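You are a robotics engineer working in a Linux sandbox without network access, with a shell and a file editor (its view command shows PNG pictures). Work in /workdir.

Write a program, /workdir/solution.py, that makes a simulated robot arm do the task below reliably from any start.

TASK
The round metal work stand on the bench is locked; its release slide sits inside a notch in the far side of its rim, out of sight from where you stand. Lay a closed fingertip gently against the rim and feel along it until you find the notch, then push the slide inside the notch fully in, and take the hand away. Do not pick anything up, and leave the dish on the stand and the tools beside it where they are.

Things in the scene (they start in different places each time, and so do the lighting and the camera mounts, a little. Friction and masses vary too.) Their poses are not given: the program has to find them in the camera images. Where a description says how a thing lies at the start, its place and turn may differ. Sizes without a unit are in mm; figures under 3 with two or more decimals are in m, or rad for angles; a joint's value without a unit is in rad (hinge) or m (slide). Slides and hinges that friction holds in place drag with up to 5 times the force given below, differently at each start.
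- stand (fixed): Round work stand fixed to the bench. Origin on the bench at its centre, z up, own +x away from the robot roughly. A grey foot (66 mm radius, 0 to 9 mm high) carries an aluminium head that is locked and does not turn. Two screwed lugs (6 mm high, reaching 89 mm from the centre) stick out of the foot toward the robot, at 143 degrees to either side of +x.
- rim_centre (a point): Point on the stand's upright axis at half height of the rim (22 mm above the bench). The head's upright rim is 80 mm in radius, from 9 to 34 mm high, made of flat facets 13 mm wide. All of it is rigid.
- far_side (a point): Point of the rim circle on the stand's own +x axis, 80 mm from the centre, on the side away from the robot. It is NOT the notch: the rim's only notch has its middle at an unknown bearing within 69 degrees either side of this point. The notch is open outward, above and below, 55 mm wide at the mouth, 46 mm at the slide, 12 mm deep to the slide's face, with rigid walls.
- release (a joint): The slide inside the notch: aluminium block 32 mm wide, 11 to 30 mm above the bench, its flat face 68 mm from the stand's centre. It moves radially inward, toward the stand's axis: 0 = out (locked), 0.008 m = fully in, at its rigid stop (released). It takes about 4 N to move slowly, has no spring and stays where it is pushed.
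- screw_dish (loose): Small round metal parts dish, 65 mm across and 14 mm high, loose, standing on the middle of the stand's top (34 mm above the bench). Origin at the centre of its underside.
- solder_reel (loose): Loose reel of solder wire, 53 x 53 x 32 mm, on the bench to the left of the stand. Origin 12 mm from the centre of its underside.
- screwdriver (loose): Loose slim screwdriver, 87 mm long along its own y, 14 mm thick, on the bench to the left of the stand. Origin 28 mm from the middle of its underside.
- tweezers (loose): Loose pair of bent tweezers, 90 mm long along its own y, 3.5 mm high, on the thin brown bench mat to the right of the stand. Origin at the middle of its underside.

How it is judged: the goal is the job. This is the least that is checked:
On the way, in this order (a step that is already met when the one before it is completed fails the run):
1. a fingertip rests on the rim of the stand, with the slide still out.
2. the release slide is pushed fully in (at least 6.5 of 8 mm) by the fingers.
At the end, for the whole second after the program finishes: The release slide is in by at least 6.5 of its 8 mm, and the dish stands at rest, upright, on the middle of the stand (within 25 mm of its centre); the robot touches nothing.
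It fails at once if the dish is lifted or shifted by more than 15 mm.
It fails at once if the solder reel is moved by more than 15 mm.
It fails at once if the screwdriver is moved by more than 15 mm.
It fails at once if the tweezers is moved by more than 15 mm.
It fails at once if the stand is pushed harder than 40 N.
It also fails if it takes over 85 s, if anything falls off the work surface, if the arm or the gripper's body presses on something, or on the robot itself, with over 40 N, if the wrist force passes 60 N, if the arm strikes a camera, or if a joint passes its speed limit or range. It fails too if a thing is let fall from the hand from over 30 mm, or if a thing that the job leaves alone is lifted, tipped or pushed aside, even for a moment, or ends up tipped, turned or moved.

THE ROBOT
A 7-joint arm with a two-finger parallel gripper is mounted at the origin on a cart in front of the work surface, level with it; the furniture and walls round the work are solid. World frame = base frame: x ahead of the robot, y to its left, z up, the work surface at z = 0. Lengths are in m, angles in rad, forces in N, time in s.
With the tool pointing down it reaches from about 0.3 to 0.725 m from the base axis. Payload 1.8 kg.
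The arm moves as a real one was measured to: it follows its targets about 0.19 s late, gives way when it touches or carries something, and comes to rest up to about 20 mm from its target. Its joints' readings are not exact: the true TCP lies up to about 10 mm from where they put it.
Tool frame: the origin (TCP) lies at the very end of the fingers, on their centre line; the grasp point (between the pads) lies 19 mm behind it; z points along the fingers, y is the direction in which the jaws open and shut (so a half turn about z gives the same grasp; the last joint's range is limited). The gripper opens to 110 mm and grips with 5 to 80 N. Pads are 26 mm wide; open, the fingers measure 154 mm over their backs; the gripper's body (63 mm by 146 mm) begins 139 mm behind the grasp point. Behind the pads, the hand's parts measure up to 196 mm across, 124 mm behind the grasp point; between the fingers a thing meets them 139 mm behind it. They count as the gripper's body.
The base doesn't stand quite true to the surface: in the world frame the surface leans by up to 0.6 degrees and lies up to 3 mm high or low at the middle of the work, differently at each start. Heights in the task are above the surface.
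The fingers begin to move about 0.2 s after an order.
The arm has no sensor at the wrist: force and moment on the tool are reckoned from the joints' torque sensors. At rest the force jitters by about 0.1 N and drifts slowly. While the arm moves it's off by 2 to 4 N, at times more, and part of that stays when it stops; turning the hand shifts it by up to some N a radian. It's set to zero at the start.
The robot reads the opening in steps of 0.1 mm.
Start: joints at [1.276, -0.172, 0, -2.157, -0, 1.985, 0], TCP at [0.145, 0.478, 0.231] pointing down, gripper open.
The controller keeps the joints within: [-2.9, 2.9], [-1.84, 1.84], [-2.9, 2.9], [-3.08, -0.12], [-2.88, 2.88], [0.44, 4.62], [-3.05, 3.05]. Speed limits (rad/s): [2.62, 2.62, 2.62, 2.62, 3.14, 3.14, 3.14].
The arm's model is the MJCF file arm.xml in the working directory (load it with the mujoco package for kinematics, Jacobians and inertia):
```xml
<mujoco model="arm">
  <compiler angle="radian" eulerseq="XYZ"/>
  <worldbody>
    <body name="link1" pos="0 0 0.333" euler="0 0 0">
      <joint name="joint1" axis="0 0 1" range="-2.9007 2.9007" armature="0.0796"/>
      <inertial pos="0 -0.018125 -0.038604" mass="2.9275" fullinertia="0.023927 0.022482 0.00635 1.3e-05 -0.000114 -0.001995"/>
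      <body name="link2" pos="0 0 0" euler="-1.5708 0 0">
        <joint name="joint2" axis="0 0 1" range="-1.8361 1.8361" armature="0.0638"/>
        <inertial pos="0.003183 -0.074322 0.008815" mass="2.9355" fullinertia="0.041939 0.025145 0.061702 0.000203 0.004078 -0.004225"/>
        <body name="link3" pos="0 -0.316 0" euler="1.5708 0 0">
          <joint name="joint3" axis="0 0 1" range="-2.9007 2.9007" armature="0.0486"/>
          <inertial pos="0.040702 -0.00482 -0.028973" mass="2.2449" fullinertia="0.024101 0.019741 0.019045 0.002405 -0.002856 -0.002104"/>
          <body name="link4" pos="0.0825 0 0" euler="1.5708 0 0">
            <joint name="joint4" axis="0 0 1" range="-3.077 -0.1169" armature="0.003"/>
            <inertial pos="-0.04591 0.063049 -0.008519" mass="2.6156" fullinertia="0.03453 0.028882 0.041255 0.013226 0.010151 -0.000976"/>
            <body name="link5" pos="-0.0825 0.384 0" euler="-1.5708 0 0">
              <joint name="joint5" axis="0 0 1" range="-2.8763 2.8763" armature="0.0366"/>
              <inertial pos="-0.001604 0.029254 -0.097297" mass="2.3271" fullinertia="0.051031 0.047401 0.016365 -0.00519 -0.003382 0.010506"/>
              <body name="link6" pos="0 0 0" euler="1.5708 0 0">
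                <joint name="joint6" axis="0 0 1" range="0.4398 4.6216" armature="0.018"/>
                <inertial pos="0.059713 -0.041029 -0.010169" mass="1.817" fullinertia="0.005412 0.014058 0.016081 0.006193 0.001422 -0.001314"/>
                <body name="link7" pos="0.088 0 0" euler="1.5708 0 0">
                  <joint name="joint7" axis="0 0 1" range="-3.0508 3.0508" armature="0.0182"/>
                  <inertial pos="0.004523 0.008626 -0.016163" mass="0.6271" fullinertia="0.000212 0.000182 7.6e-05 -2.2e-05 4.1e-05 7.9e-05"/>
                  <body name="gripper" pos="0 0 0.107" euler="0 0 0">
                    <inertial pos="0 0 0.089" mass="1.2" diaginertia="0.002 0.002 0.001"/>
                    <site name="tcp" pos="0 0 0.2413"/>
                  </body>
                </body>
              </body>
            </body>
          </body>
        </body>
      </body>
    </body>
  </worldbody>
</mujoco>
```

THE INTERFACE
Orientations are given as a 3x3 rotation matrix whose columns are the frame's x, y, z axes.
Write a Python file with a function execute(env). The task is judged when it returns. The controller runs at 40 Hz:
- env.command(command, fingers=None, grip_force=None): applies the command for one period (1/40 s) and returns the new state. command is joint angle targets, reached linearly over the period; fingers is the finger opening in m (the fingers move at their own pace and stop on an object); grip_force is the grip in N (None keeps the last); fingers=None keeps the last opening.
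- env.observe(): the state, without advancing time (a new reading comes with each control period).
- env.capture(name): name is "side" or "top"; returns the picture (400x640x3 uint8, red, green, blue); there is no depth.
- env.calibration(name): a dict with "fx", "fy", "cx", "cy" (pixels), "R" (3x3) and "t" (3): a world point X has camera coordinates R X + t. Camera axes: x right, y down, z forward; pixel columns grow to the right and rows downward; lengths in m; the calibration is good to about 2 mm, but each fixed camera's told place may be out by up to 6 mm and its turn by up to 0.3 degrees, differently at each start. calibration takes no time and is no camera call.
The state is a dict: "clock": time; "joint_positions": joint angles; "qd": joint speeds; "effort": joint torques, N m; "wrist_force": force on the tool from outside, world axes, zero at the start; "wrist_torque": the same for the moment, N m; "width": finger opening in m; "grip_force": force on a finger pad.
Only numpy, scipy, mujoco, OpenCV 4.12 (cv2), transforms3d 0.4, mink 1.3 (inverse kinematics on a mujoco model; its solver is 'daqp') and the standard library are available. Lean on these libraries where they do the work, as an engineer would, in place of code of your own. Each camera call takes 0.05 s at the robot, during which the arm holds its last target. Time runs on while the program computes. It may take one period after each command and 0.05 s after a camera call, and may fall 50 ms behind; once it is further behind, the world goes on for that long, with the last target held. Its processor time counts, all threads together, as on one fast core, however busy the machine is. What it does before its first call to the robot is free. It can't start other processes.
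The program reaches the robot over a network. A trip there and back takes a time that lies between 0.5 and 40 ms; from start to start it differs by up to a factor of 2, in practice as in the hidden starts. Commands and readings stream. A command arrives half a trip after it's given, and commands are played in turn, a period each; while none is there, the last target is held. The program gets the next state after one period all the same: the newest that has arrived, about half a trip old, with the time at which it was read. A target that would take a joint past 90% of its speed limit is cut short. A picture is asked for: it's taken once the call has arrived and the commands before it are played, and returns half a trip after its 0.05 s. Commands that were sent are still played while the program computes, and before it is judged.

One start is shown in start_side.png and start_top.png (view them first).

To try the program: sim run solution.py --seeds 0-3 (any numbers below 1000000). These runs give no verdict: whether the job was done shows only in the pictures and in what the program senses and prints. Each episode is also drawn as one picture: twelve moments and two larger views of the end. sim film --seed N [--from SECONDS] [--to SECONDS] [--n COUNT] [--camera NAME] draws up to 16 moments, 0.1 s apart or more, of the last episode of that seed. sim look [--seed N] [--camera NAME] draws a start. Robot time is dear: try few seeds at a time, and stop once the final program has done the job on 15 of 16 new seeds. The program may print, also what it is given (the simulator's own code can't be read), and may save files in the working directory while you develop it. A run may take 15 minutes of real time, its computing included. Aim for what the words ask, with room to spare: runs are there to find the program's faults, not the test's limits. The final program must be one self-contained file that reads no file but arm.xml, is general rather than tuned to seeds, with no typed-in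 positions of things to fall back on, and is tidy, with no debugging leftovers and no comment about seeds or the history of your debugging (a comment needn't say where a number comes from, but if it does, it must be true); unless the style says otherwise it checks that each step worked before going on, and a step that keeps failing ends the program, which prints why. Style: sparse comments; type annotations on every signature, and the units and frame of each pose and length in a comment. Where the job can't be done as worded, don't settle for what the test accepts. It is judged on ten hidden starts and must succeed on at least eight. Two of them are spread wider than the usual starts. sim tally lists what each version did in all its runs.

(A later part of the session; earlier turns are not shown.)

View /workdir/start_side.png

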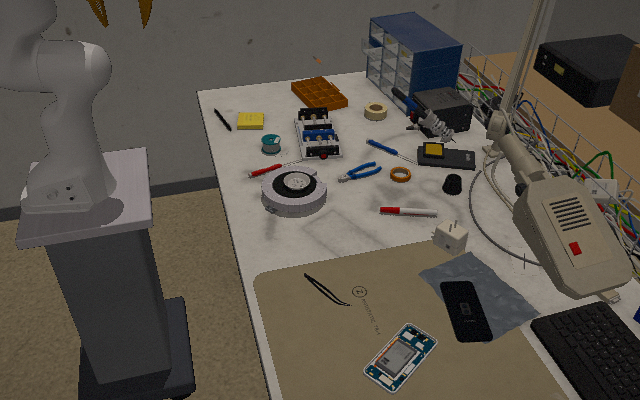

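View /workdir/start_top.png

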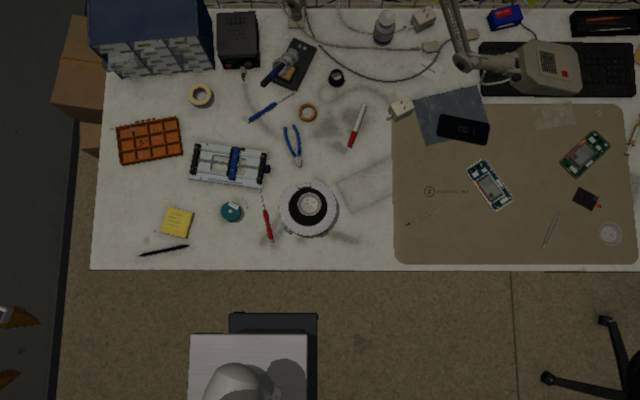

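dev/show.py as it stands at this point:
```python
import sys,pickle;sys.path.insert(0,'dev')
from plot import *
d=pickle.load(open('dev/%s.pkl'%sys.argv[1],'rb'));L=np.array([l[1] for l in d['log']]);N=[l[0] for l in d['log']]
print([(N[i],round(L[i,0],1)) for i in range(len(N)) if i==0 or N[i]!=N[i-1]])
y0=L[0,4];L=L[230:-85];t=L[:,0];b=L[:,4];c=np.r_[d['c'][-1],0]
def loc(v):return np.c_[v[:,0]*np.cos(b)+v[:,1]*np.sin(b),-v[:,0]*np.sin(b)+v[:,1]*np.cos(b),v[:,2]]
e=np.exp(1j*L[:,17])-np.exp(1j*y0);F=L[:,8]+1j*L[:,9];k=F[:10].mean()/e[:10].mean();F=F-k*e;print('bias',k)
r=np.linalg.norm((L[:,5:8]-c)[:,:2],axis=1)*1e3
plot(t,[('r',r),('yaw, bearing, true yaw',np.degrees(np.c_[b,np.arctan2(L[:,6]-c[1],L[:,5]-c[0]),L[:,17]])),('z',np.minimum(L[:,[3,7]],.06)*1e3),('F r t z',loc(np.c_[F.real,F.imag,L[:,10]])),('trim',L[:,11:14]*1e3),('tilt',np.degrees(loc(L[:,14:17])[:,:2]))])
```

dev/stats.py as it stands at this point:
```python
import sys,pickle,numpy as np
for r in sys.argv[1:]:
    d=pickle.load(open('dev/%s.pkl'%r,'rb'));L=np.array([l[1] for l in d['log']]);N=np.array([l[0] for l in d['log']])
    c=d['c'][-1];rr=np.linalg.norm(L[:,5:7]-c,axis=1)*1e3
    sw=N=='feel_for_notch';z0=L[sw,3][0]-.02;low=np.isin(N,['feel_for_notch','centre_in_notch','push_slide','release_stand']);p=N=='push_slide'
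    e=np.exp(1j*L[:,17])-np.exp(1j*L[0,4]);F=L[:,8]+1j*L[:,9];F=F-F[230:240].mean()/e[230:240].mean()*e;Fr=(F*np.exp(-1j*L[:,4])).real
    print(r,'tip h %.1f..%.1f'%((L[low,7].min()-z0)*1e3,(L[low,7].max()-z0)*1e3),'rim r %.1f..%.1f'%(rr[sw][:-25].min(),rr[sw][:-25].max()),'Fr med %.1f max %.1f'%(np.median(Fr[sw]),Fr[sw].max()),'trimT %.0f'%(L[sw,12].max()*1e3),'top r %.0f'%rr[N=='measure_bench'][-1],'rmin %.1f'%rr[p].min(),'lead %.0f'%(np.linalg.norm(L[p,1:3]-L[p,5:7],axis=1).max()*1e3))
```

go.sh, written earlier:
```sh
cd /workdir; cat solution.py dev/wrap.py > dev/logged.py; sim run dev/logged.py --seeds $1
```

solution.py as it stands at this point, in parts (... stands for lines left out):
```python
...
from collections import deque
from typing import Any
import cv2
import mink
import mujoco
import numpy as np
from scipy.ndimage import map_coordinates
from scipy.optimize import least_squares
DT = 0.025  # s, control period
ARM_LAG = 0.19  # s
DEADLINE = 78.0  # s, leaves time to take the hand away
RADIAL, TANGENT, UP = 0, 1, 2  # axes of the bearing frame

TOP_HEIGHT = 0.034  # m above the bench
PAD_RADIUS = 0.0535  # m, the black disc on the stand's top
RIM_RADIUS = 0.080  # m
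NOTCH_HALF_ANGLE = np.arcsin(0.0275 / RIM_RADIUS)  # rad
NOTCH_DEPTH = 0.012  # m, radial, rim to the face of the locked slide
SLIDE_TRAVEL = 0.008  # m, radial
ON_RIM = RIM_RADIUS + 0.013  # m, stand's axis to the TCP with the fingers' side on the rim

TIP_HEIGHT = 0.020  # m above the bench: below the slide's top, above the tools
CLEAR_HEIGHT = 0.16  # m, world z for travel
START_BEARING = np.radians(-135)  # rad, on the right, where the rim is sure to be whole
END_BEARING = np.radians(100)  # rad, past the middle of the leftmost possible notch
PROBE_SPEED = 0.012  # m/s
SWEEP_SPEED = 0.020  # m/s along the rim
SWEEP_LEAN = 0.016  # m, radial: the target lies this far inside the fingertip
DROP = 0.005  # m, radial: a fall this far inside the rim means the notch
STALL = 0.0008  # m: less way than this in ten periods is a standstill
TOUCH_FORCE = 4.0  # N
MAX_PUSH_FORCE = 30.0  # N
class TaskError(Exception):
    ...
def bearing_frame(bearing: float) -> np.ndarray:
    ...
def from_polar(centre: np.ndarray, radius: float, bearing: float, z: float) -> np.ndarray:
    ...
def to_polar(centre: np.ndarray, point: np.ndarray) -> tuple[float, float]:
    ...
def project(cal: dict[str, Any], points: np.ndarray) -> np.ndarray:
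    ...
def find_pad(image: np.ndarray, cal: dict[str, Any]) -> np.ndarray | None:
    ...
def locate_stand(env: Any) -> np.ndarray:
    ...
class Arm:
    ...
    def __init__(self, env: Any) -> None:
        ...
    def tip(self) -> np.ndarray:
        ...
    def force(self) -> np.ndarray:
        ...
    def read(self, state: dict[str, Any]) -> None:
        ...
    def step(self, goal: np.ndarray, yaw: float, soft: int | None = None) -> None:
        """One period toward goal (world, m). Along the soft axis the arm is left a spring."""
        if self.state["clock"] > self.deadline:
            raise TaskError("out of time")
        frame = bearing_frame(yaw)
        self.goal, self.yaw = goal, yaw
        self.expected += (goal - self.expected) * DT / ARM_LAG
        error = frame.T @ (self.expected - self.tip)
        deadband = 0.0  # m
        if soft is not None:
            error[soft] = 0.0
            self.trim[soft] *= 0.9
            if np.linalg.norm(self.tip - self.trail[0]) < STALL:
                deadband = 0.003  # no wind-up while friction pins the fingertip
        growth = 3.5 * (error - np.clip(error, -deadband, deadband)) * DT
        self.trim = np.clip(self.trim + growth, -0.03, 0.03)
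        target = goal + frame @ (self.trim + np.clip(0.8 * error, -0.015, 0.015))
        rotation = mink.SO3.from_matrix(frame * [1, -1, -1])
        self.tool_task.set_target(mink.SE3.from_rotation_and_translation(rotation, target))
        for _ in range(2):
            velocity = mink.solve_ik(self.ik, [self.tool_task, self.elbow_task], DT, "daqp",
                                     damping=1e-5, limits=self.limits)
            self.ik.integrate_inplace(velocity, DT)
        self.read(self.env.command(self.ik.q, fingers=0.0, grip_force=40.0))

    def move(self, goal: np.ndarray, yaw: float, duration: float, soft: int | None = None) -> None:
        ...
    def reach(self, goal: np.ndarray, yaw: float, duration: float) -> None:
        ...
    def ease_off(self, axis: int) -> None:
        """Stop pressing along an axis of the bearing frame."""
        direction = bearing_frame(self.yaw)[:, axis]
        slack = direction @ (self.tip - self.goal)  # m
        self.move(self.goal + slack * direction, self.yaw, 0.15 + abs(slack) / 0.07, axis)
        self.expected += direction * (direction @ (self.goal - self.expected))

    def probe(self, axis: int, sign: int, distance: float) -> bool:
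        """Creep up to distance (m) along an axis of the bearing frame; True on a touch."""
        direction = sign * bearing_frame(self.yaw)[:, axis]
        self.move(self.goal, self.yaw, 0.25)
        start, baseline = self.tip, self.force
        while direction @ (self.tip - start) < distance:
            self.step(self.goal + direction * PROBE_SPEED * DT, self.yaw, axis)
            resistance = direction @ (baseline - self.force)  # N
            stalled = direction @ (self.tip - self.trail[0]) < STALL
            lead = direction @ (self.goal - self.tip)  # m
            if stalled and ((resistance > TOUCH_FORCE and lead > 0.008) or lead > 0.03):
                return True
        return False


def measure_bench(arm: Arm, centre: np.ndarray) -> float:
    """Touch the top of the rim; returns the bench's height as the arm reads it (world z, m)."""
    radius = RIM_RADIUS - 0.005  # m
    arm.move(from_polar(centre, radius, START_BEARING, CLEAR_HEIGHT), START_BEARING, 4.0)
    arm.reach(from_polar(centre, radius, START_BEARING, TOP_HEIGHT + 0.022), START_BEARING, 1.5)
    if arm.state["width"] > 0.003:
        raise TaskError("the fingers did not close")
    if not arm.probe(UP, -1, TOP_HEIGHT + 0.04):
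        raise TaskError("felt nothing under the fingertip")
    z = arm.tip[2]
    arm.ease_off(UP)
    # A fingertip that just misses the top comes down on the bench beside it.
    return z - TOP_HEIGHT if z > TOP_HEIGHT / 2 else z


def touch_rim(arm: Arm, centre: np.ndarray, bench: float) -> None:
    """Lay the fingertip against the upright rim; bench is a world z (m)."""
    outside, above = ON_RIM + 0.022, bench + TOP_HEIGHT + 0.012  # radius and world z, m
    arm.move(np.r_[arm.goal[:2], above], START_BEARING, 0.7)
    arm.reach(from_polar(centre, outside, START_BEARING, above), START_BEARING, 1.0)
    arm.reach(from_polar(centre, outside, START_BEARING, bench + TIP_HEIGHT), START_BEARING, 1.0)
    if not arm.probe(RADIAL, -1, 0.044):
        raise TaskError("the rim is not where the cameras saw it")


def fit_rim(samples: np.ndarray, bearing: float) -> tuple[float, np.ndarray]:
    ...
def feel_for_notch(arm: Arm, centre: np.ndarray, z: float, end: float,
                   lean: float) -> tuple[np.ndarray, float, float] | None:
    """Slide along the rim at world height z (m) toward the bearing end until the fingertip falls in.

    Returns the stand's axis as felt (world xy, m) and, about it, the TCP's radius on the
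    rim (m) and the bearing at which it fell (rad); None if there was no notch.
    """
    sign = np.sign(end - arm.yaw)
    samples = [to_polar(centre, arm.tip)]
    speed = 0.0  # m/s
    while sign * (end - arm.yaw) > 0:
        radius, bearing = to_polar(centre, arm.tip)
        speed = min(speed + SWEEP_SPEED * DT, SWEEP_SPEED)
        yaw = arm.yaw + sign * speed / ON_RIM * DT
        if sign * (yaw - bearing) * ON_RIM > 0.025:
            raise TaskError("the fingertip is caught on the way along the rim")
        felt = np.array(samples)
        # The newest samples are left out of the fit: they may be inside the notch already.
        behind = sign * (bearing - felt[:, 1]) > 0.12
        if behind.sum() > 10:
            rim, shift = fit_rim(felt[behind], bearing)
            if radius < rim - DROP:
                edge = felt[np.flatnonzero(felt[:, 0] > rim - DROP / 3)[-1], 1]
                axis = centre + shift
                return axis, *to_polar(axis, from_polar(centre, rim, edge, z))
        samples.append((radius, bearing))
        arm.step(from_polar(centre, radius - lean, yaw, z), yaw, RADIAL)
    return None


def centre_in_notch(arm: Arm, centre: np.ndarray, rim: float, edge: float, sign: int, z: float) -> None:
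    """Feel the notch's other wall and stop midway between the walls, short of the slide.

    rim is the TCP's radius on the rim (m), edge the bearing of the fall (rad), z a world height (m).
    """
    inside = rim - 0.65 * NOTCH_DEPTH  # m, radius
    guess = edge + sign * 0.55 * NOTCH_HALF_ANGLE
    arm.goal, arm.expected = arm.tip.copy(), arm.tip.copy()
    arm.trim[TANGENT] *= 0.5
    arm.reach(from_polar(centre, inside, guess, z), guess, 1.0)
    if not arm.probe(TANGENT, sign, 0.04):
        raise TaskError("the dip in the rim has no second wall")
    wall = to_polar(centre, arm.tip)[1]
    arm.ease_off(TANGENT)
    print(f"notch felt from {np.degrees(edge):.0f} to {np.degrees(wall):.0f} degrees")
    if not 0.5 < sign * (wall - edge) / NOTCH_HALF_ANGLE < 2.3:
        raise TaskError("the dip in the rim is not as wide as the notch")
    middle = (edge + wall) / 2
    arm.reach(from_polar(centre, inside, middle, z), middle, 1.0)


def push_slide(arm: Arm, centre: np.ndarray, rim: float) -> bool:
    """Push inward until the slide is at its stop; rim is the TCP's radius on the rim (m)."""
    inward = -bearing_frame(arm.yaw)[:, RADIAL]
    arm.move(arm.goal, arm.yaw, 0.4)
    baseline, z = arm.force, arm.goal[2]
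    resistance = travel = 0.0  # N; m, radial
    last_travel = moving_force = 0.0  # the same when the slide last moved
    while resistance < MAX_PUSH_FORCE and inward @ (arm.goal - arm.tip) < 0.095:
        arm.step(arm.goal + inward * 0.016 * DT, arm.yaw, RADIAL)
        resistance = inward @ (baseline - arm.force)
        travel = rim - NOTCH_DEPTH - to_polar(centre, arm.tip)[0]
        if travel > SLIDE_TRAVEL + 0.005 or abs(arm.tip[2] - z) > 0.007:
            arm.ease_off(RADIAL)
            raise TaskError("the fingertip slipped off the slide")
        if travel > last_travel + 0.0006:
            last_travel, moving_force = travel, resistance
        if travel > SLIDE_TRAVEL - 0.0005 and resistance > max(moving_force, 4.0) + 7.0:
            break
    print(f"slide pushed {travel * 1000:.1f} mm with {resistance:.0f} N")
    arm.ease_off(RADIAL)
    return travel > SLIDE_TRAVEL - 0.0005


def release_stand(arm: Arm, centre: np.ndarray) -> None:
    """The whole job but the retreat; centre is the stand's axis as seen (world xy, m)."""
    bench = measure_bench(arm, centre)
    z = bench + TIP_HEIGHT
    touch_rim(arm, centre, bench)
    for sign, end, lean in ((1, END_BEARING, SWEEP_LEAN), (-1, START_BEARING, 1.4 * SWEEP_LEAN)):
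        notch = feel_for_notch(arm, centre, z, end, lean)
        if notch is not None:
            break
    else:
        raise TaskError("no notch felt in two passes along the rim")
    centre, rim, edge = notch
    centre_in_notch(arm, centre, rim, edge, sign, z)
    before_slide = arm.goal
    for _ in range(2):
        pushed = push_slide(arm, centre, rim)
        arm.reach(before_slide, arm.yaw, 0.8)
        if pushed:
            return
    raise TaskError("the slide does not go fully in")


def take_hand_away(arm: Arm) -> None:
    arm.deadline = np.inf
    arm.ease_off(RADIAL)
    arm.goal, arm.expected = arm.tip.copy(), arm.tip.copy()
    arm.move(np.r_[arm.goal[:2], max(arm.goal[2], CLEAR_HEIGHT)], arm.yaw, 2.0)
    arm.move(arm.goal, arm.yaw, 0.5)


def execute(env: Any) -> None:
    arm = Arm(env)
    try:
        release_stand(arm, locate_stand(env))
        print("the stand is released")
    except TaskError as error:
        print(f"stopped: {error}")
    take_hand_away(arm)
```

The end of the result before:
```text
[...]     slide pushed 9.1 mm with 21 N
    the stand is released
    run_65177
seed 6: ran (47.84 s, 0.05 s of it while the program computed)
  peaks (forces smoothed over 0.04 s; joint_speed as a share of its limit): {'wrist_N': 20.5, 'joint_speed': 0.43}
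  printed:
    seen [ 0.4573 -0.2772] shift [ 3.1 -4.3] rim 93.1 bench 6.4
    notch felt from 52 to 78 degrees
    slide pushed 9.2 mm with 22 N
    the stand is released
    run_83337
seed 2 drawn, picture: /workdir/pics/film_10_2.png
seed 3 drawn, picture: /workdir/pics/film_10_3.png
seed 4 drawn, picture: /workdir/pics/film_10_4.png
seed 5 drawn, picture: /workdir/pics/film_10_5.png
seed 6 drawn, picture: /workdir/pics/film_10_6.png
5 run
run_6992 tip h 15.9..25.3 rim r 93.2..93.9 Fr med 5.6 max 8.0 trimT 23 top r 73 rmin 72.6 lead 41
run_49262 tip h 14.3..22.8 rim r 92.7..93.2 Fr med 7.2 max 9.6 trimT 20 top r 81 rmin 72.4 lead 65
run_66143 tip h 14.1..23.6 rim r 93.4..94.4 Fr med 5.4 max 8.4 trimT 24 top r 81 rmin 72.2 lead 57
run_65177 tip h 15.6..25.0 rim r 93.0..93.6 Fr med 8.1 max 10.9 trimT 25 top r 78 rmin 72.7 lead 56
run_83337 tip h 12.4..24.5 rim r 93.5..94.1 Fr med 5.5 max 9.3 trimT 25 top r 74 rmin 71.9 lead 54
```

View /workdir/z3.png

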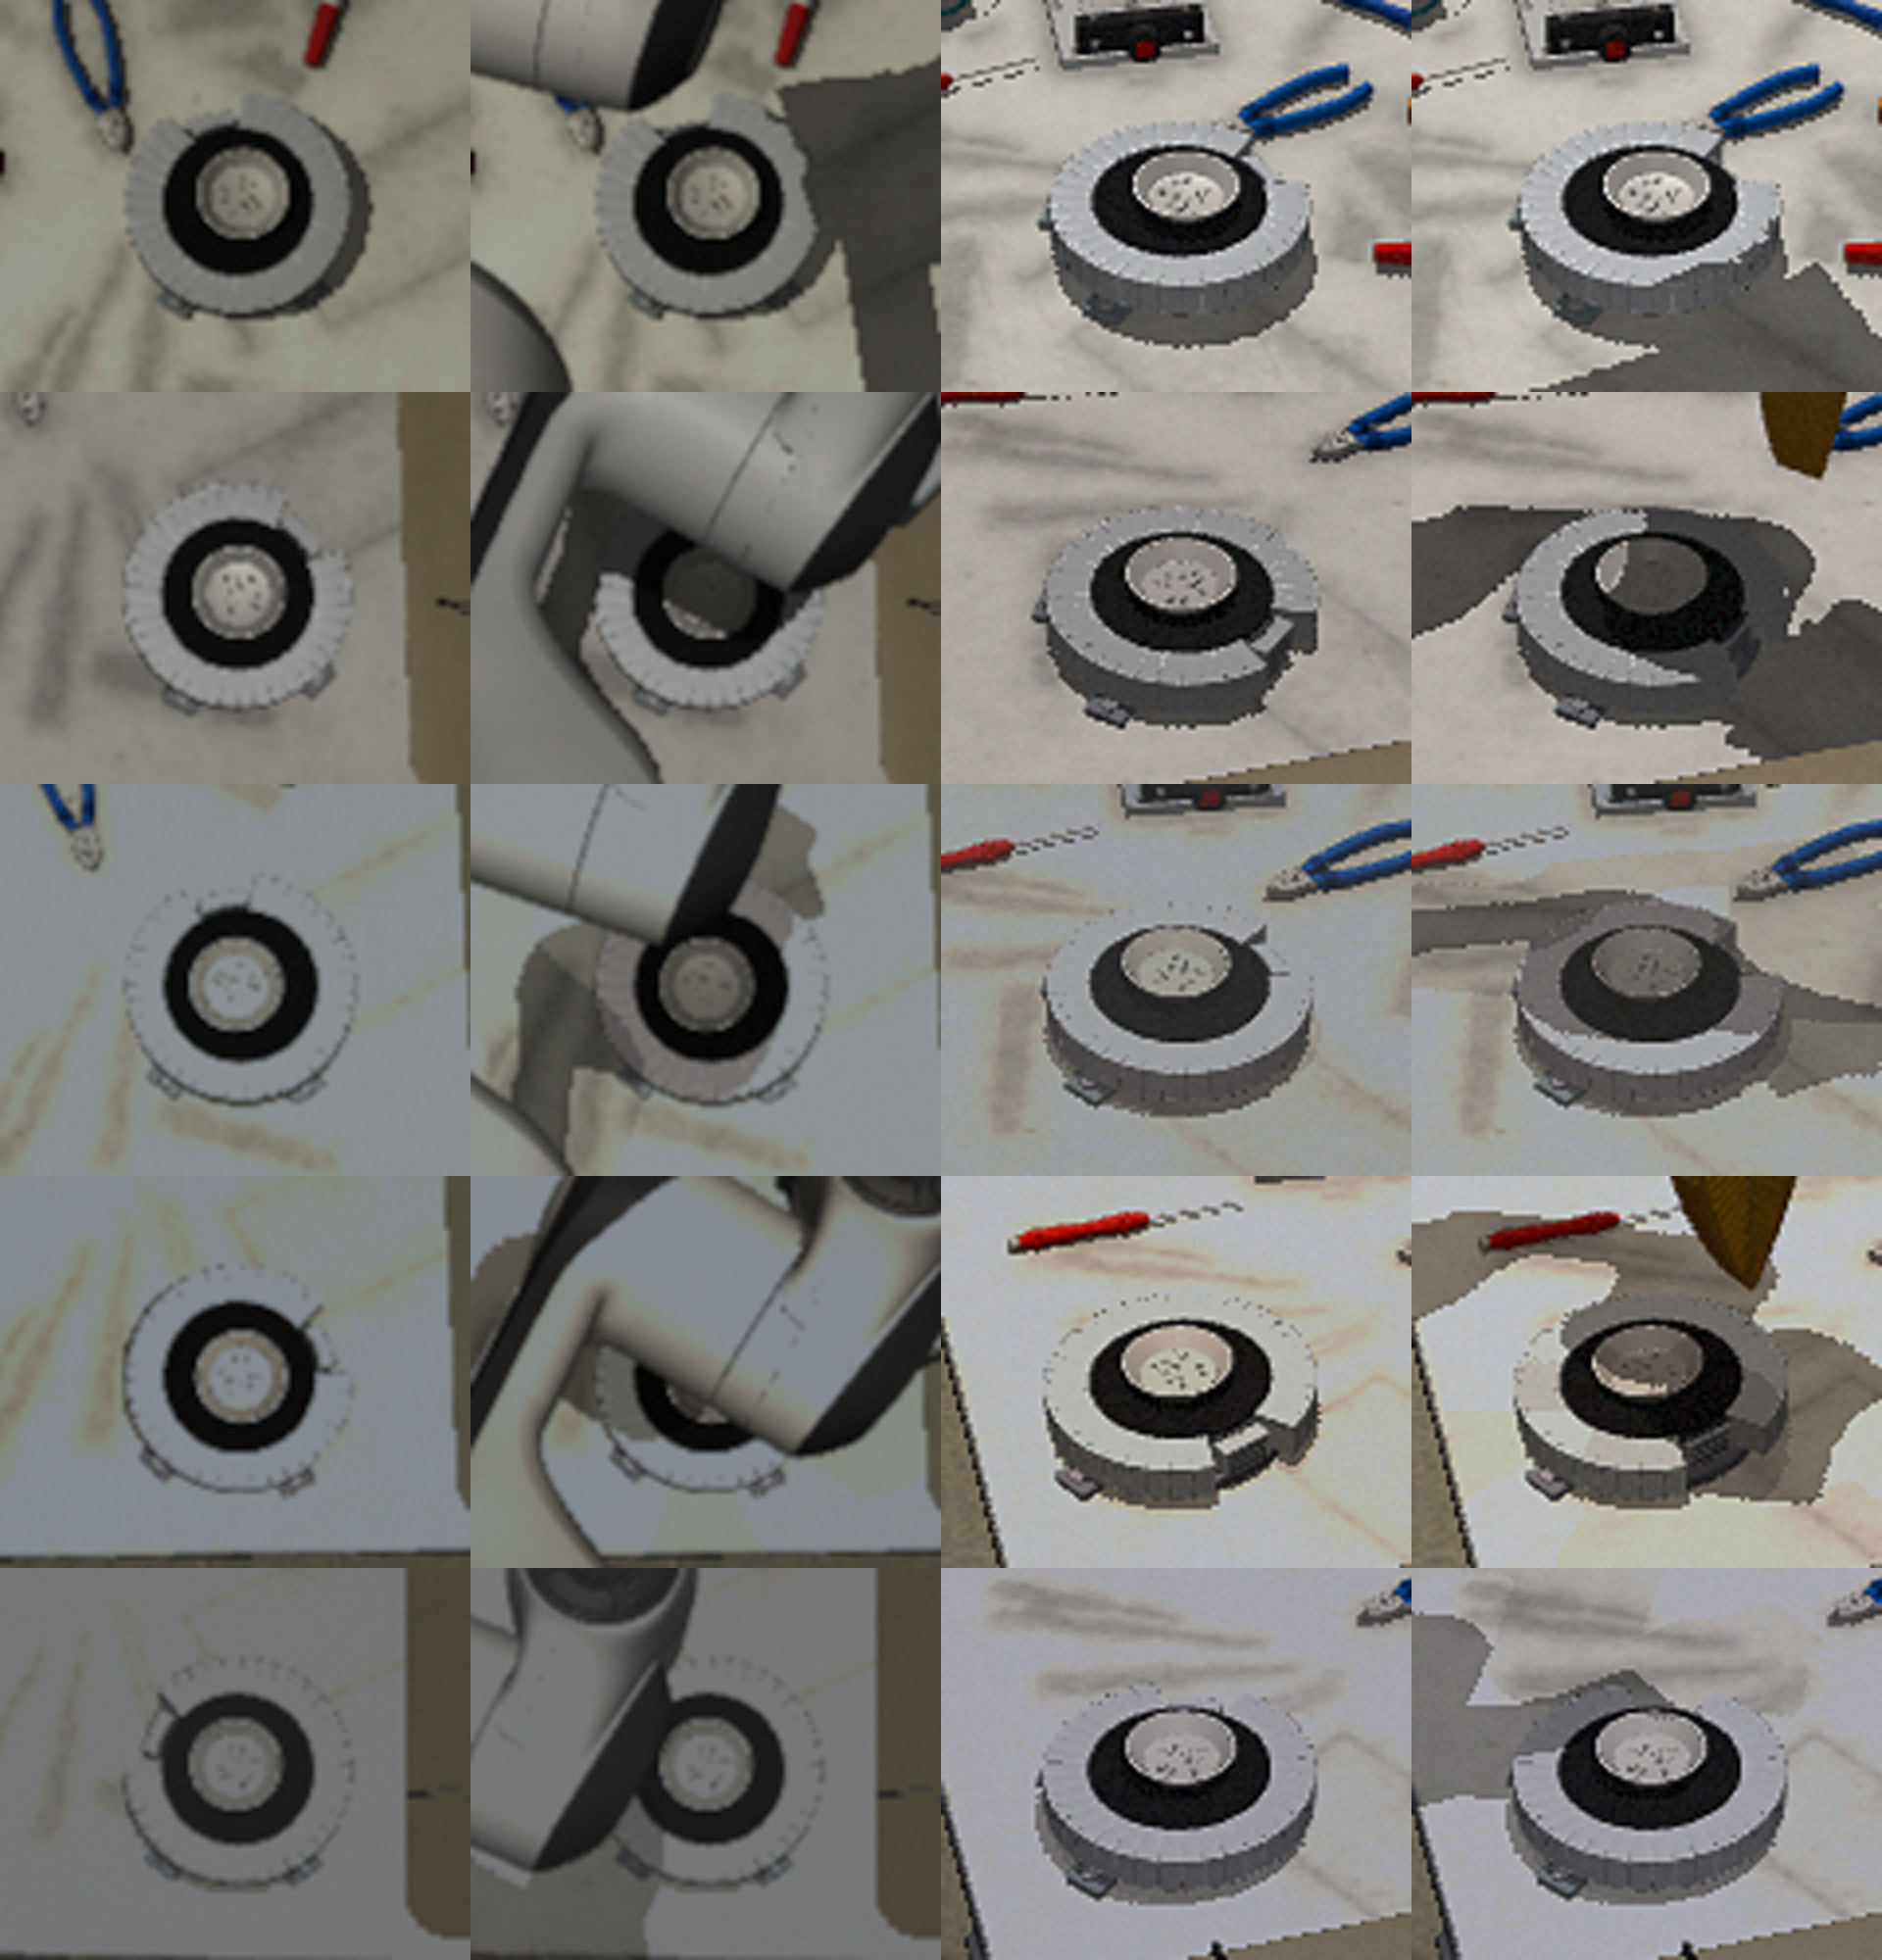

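```bash
cd /workdir; python dev/show.py run_66143; cp z.png z2.png; python dev/show.py run_83337
```

View /workdir/z.png

View /workdir/z2.png

```text
[('measure_bench', np.float64(0.5)), ('touch_rim', np.float64(8.5)), ('feel_for_notch', np.float64(15.3)), ('centre_in_notch', np.float64(26.6)), ('push_slide', np.float64(35.1)), ('release_stand', np.float64(40.9)), ('take_hand_away', np.float64(41.7))]
bias (-2.930652827348355+2.4529764998820234j)
[('measure_bench', np.float64(0.4)), ('touch_rim', np.float64(8.4)), ('feel_for_notch', np.float64(14.2)), ('centre_in_notch', np.float64(29.8)), ('push_slide', np.float64(37.3)), ('release_stand', np.float64(42.8)), ('take_hand_away', np.float64(43.7))]
bias (3.3402321301289235-0.9501723319794927j)
```

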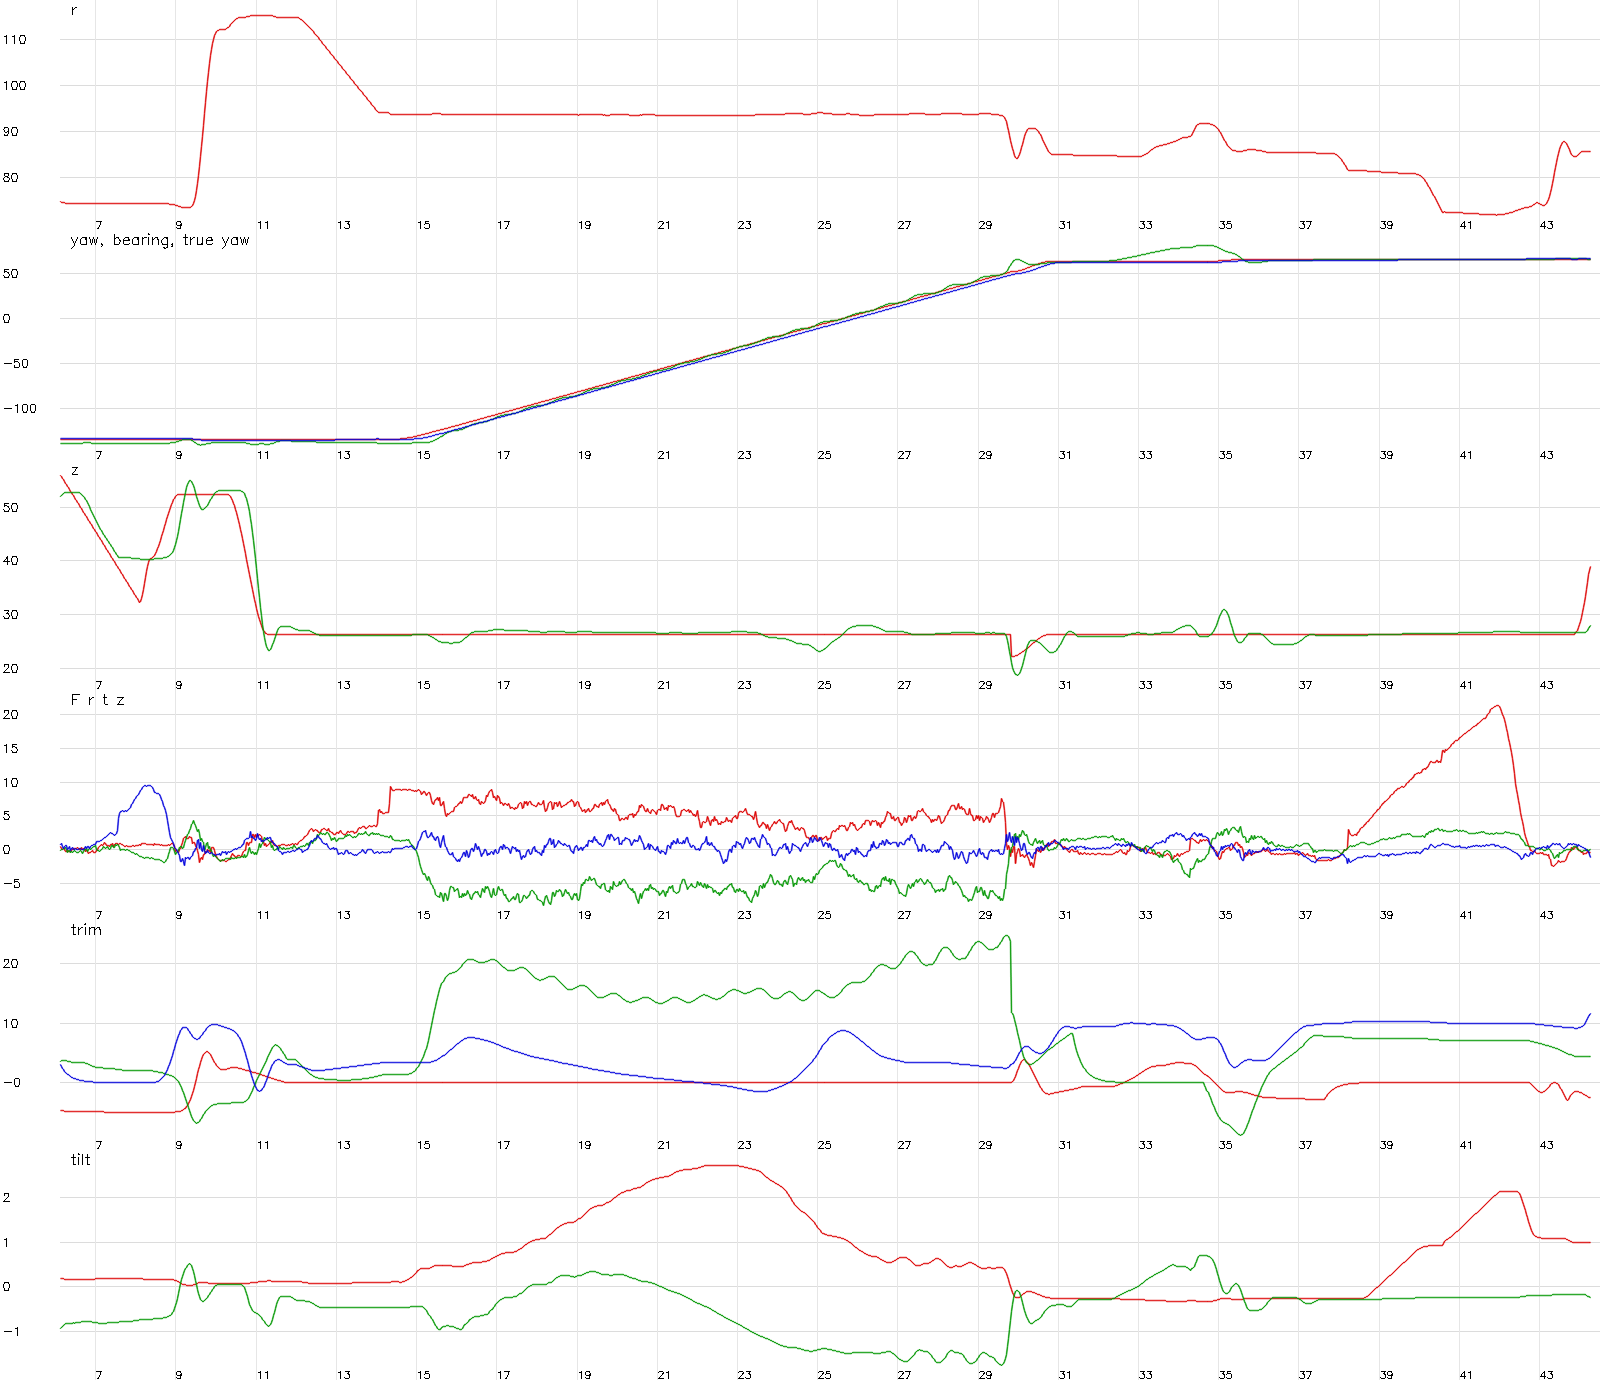

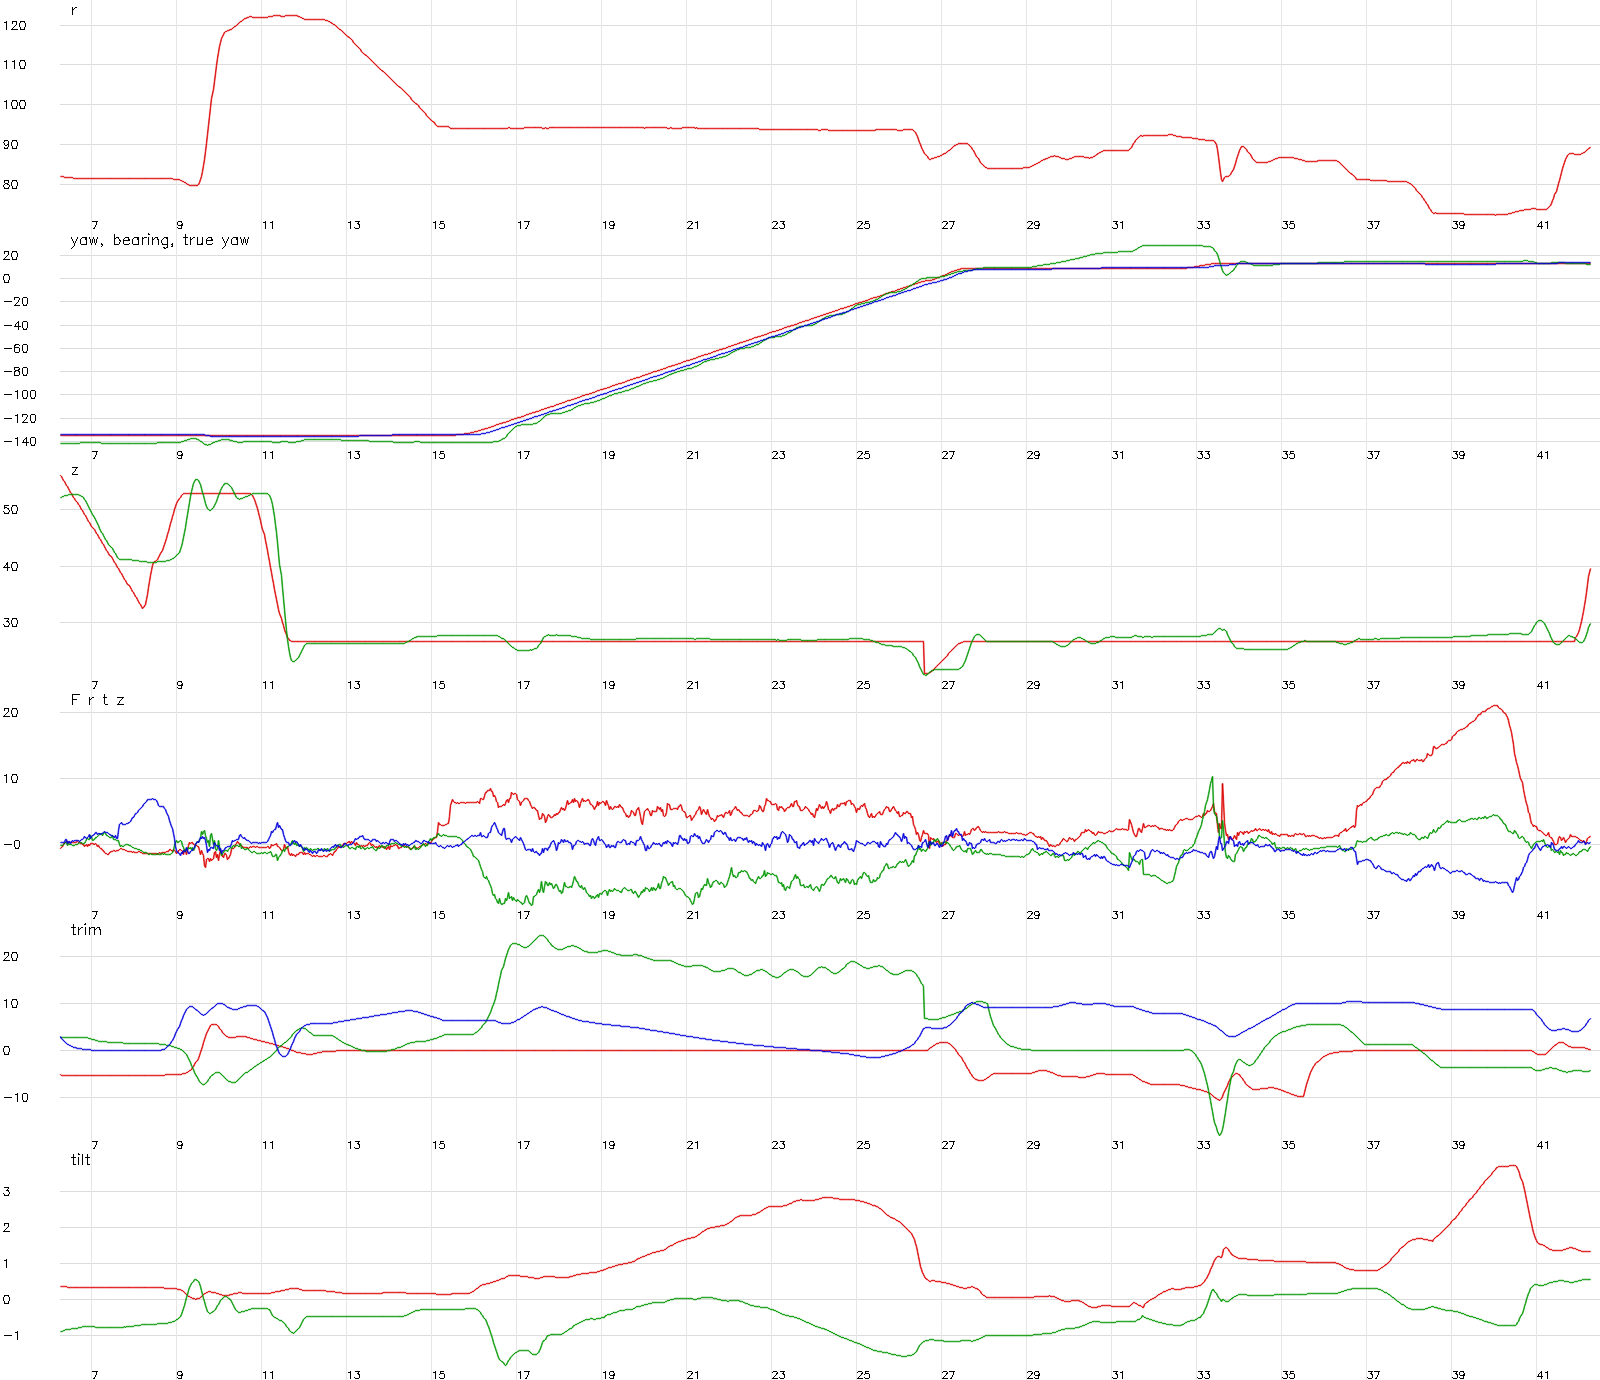

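```bash
cd /workdir; python - <<'E'
s=open('solution.py').read()
def rep(a,b):
    global s
    assert s.count(a)==1,a
    s=s.replace(a,b)
i=s.index("def centre_in_notch");j=s.index("def push_slide")
s=s[:i]+s[j:]
i=s.index("    centre, rim, edge = notch");j=s.index('    raise TaskError("the slide does not go')
s=s[:i]+'''    centre, rim, edge = notch
    middle = edge + sign * (NOTCH_HALF_ANGLE - FINGER_HALF_ANGLE)
    print(f"notch felt at a bearing of {np.degrees(middle):.0f} degrees")
    inside = rim - 0.6 * NOTCH_DEPTH  # m, radius just short of the slide
    arm.goal, arm.expected = from_polar(centre, inside, middle, z), np.r_[arm.tip[:2], z]
    arm.trim[TANGENT] *= 0.25  # the rim's drag is gone
    for bearing in middle + sign * np.radians([0, -6, 6]):
        before_slide = from_polar(centre, inside, bearing, z)
        arm.reach(before_slide, bearing, 1.2)
        pushed = push_slide(arm, centre, rim)
        arm.move(before_slide, bearing, 1.2)
        if pushed:
            return
'''+s[j:]
rep("NOTCH_DEPTH = ","FINGER_HALF_ANGLE = np.radians(7.5)  # rad of rim covered by half the fingertip\nNOTCH_DEPTH = ")
rep("-0.03, 0.03)","-0.04, 0.04)")
rep('''    def probe(self, axis: int, sign: int, distance: float) -> bool:
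        """Creep up to distance (m) along an axis of the bearing frame; True on a touch."""
        direction = sign * bearing''','''    def probe(self, axis: int, distance: float) -> bool:
        """Creep up to distance (m) against an axis of the bearing frame; True on a touch."""
        direction = -bearing''')
rep("probe(UP, -1,","probe(UP,");rep("probe(RADIAL, -1,","probe(RADIAL,")
rep('"""Slide along the rim at world height z (m) toward the bearing end until the fingertip falls in.\n\n','"""Slide along the rim toward the bearing end (rad) until the fingertip falls into the notch.\n\n    centre is world xy, z a world height and lean the radial depth of the target (all m).\n')
open('solution.py','w').write(s)
w=open('dev/wrap.py').read()
i=w.index("_cin=");j=w.index("def execute")
w=w[:i]+'''_ps=push_slide
def push_slide(arm,c,rim):
    print('seen',_C[0].round(4),'shift',((c-_C[0])*1e3).round(1),'rim',round(rim*1e3,1),'bench',round((arm.goal[2]-TIP_HEIGHT)*1e3,1));_C.append(c)
    return _ps(arm,c,rim)
'''+w[j:]
open('dev/wrap.py','w').write(w)
E
sh dev/go.sh 4,6,7 | tee dev/o.txt; R=$(grep -o 'run_[0-9]*' dev/o.txt); python dev/stats.py $R; python dev/show.py $(echo $R | cut -d' ' -f2)
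# fallback test: first pass sent away from the notch, so that the return pass has to find it
sed 's/((1, END_BEARING, SWEEP_LEAN), (-1, START_BEARING, 1.4 \* SWEEP_LEAN))/((1, END_BEARING, SWEEP_LEAN), (-1, np.radians(-135), 1.4 * SWEEP_LEAN))/; s/^START_BEARING = np.radians(-135)/START_BEARING = np.radians(20)/' dev/logged.py > dev/rev.py; sim run dev/rev.py --seeds 3 | tee dev/o2.txt; python dev/stats.py $(grep -o 'run_[0-9]*' dev/o2.txt)
```

View /workdir/z.png

```text
seed 4: ran (38.98 s, 0.09 s of it while the program computed)
  peaks (forces smoothed over 0.04 s; joint_speed as a share of its limit): {'wrist_N': 20.03, 'joint_speed': 0.37}
  printed:
    notch felt at a bearing of 10 degrees
    seen [ 0.5201 -0.2372] shift [10.9 -2.5] rim 93.5 bench 6.8
    slide pushed 9.4 mm with 19 N
    the stand is released
    run_65439
seed 6: ran (43.88 s, 0.14 s of it while the program computed)
  peaks (forces smoothed over 0.04 s; joint_speed as a share of its limit): {'wrist_N': 29.14, 'joint_speed': 0.44}
  printed:
    notch felt at a bearing of 65 degrees
    seen [ 0.4573 -0.2772] shift [ 3.1 -4.3] rim 93.1 bench 6.4
    slide pushed 10.0 mm with 30 N
    the stand is released
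    run_68065
seed 7: ran (37.52 s, 0.1 s of it while the program computed)
  peaks (forces smoothed over 0.04 s; joint_speed as a share of its limit): {'wrist_N': 24.35, 'joint_speed': 0.35}
  printed:
    notch felt at a bearing of -41 degrees
    seen [ 0.5071 -0.1917] shift [ 6.4 -4. ] rim 93.3 bench 4.1
    slide pushed 9.2 mm with 20 N
    the stand is released
    run_9037
seed 4 drawn, picture: /workdir/pics/film_13_4.png
seed 6 drawn, picture: /workdir/pics/film_13_6.png
seed 7 drawn, picture: /workdir/pics/film_13_7.png
3 run
run_65439 tip h 14.1..23.9 rim r 93.4..94.4 Fr med 5.9 max 8.9 trimT 24 top r 81 rmin 72.1 lead 59
run_68065 tip h 12.6..22.2 rim r 93.4..94.1 Fr med 5.8 max 9.6 trimT 25 top r 74 rmin 71.1 lead 78
run_9037 tip h 17.0..23.3 rim r 93.2..93.7 Fr med 6.1 max 8.5 trimT 24 top r 78 rmin 72.0 lead 70
[('measure_bench', np.float64(0.4)), ('touch_rim', np.float64(8.5)), ('feel_for_notch', np.float64(14.3)), ('release_stand', np.float64(29.9)), ('push_slide', np.float64(31.2)), ('release_stand', np.float64(38.6)), ('take_hand_away', np.float64(39.8))]
bias (3.150851595633154-1.2113827396996029j)
seed 3: ran (45.78 s, 0.1 s of it while the program computed)
  peaks (forces smoothed over 0.04 s; joint_speed as a share of its limit): {'wrist_N': 23.24, 'joint_speed': 0.33}
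  printed:
    notch felt at a bearing of -48 degrees
    seen [ 0.4864 -0.285 ] shift [6.7 4. ] rim 92.1 bench 2.1
    slide pushed 8.3 mm with 22 N
    the stand is released
    run_44961
seed 3 drawn, picture: /workdir/pics/film_14_3.png
1 run
run_44961 tip h 11.7..22.6 rim r 92.4..93.4 Fr med 7.1 max 9.8 trimT 26 top r 67 rmin 71.7 lead 68
```

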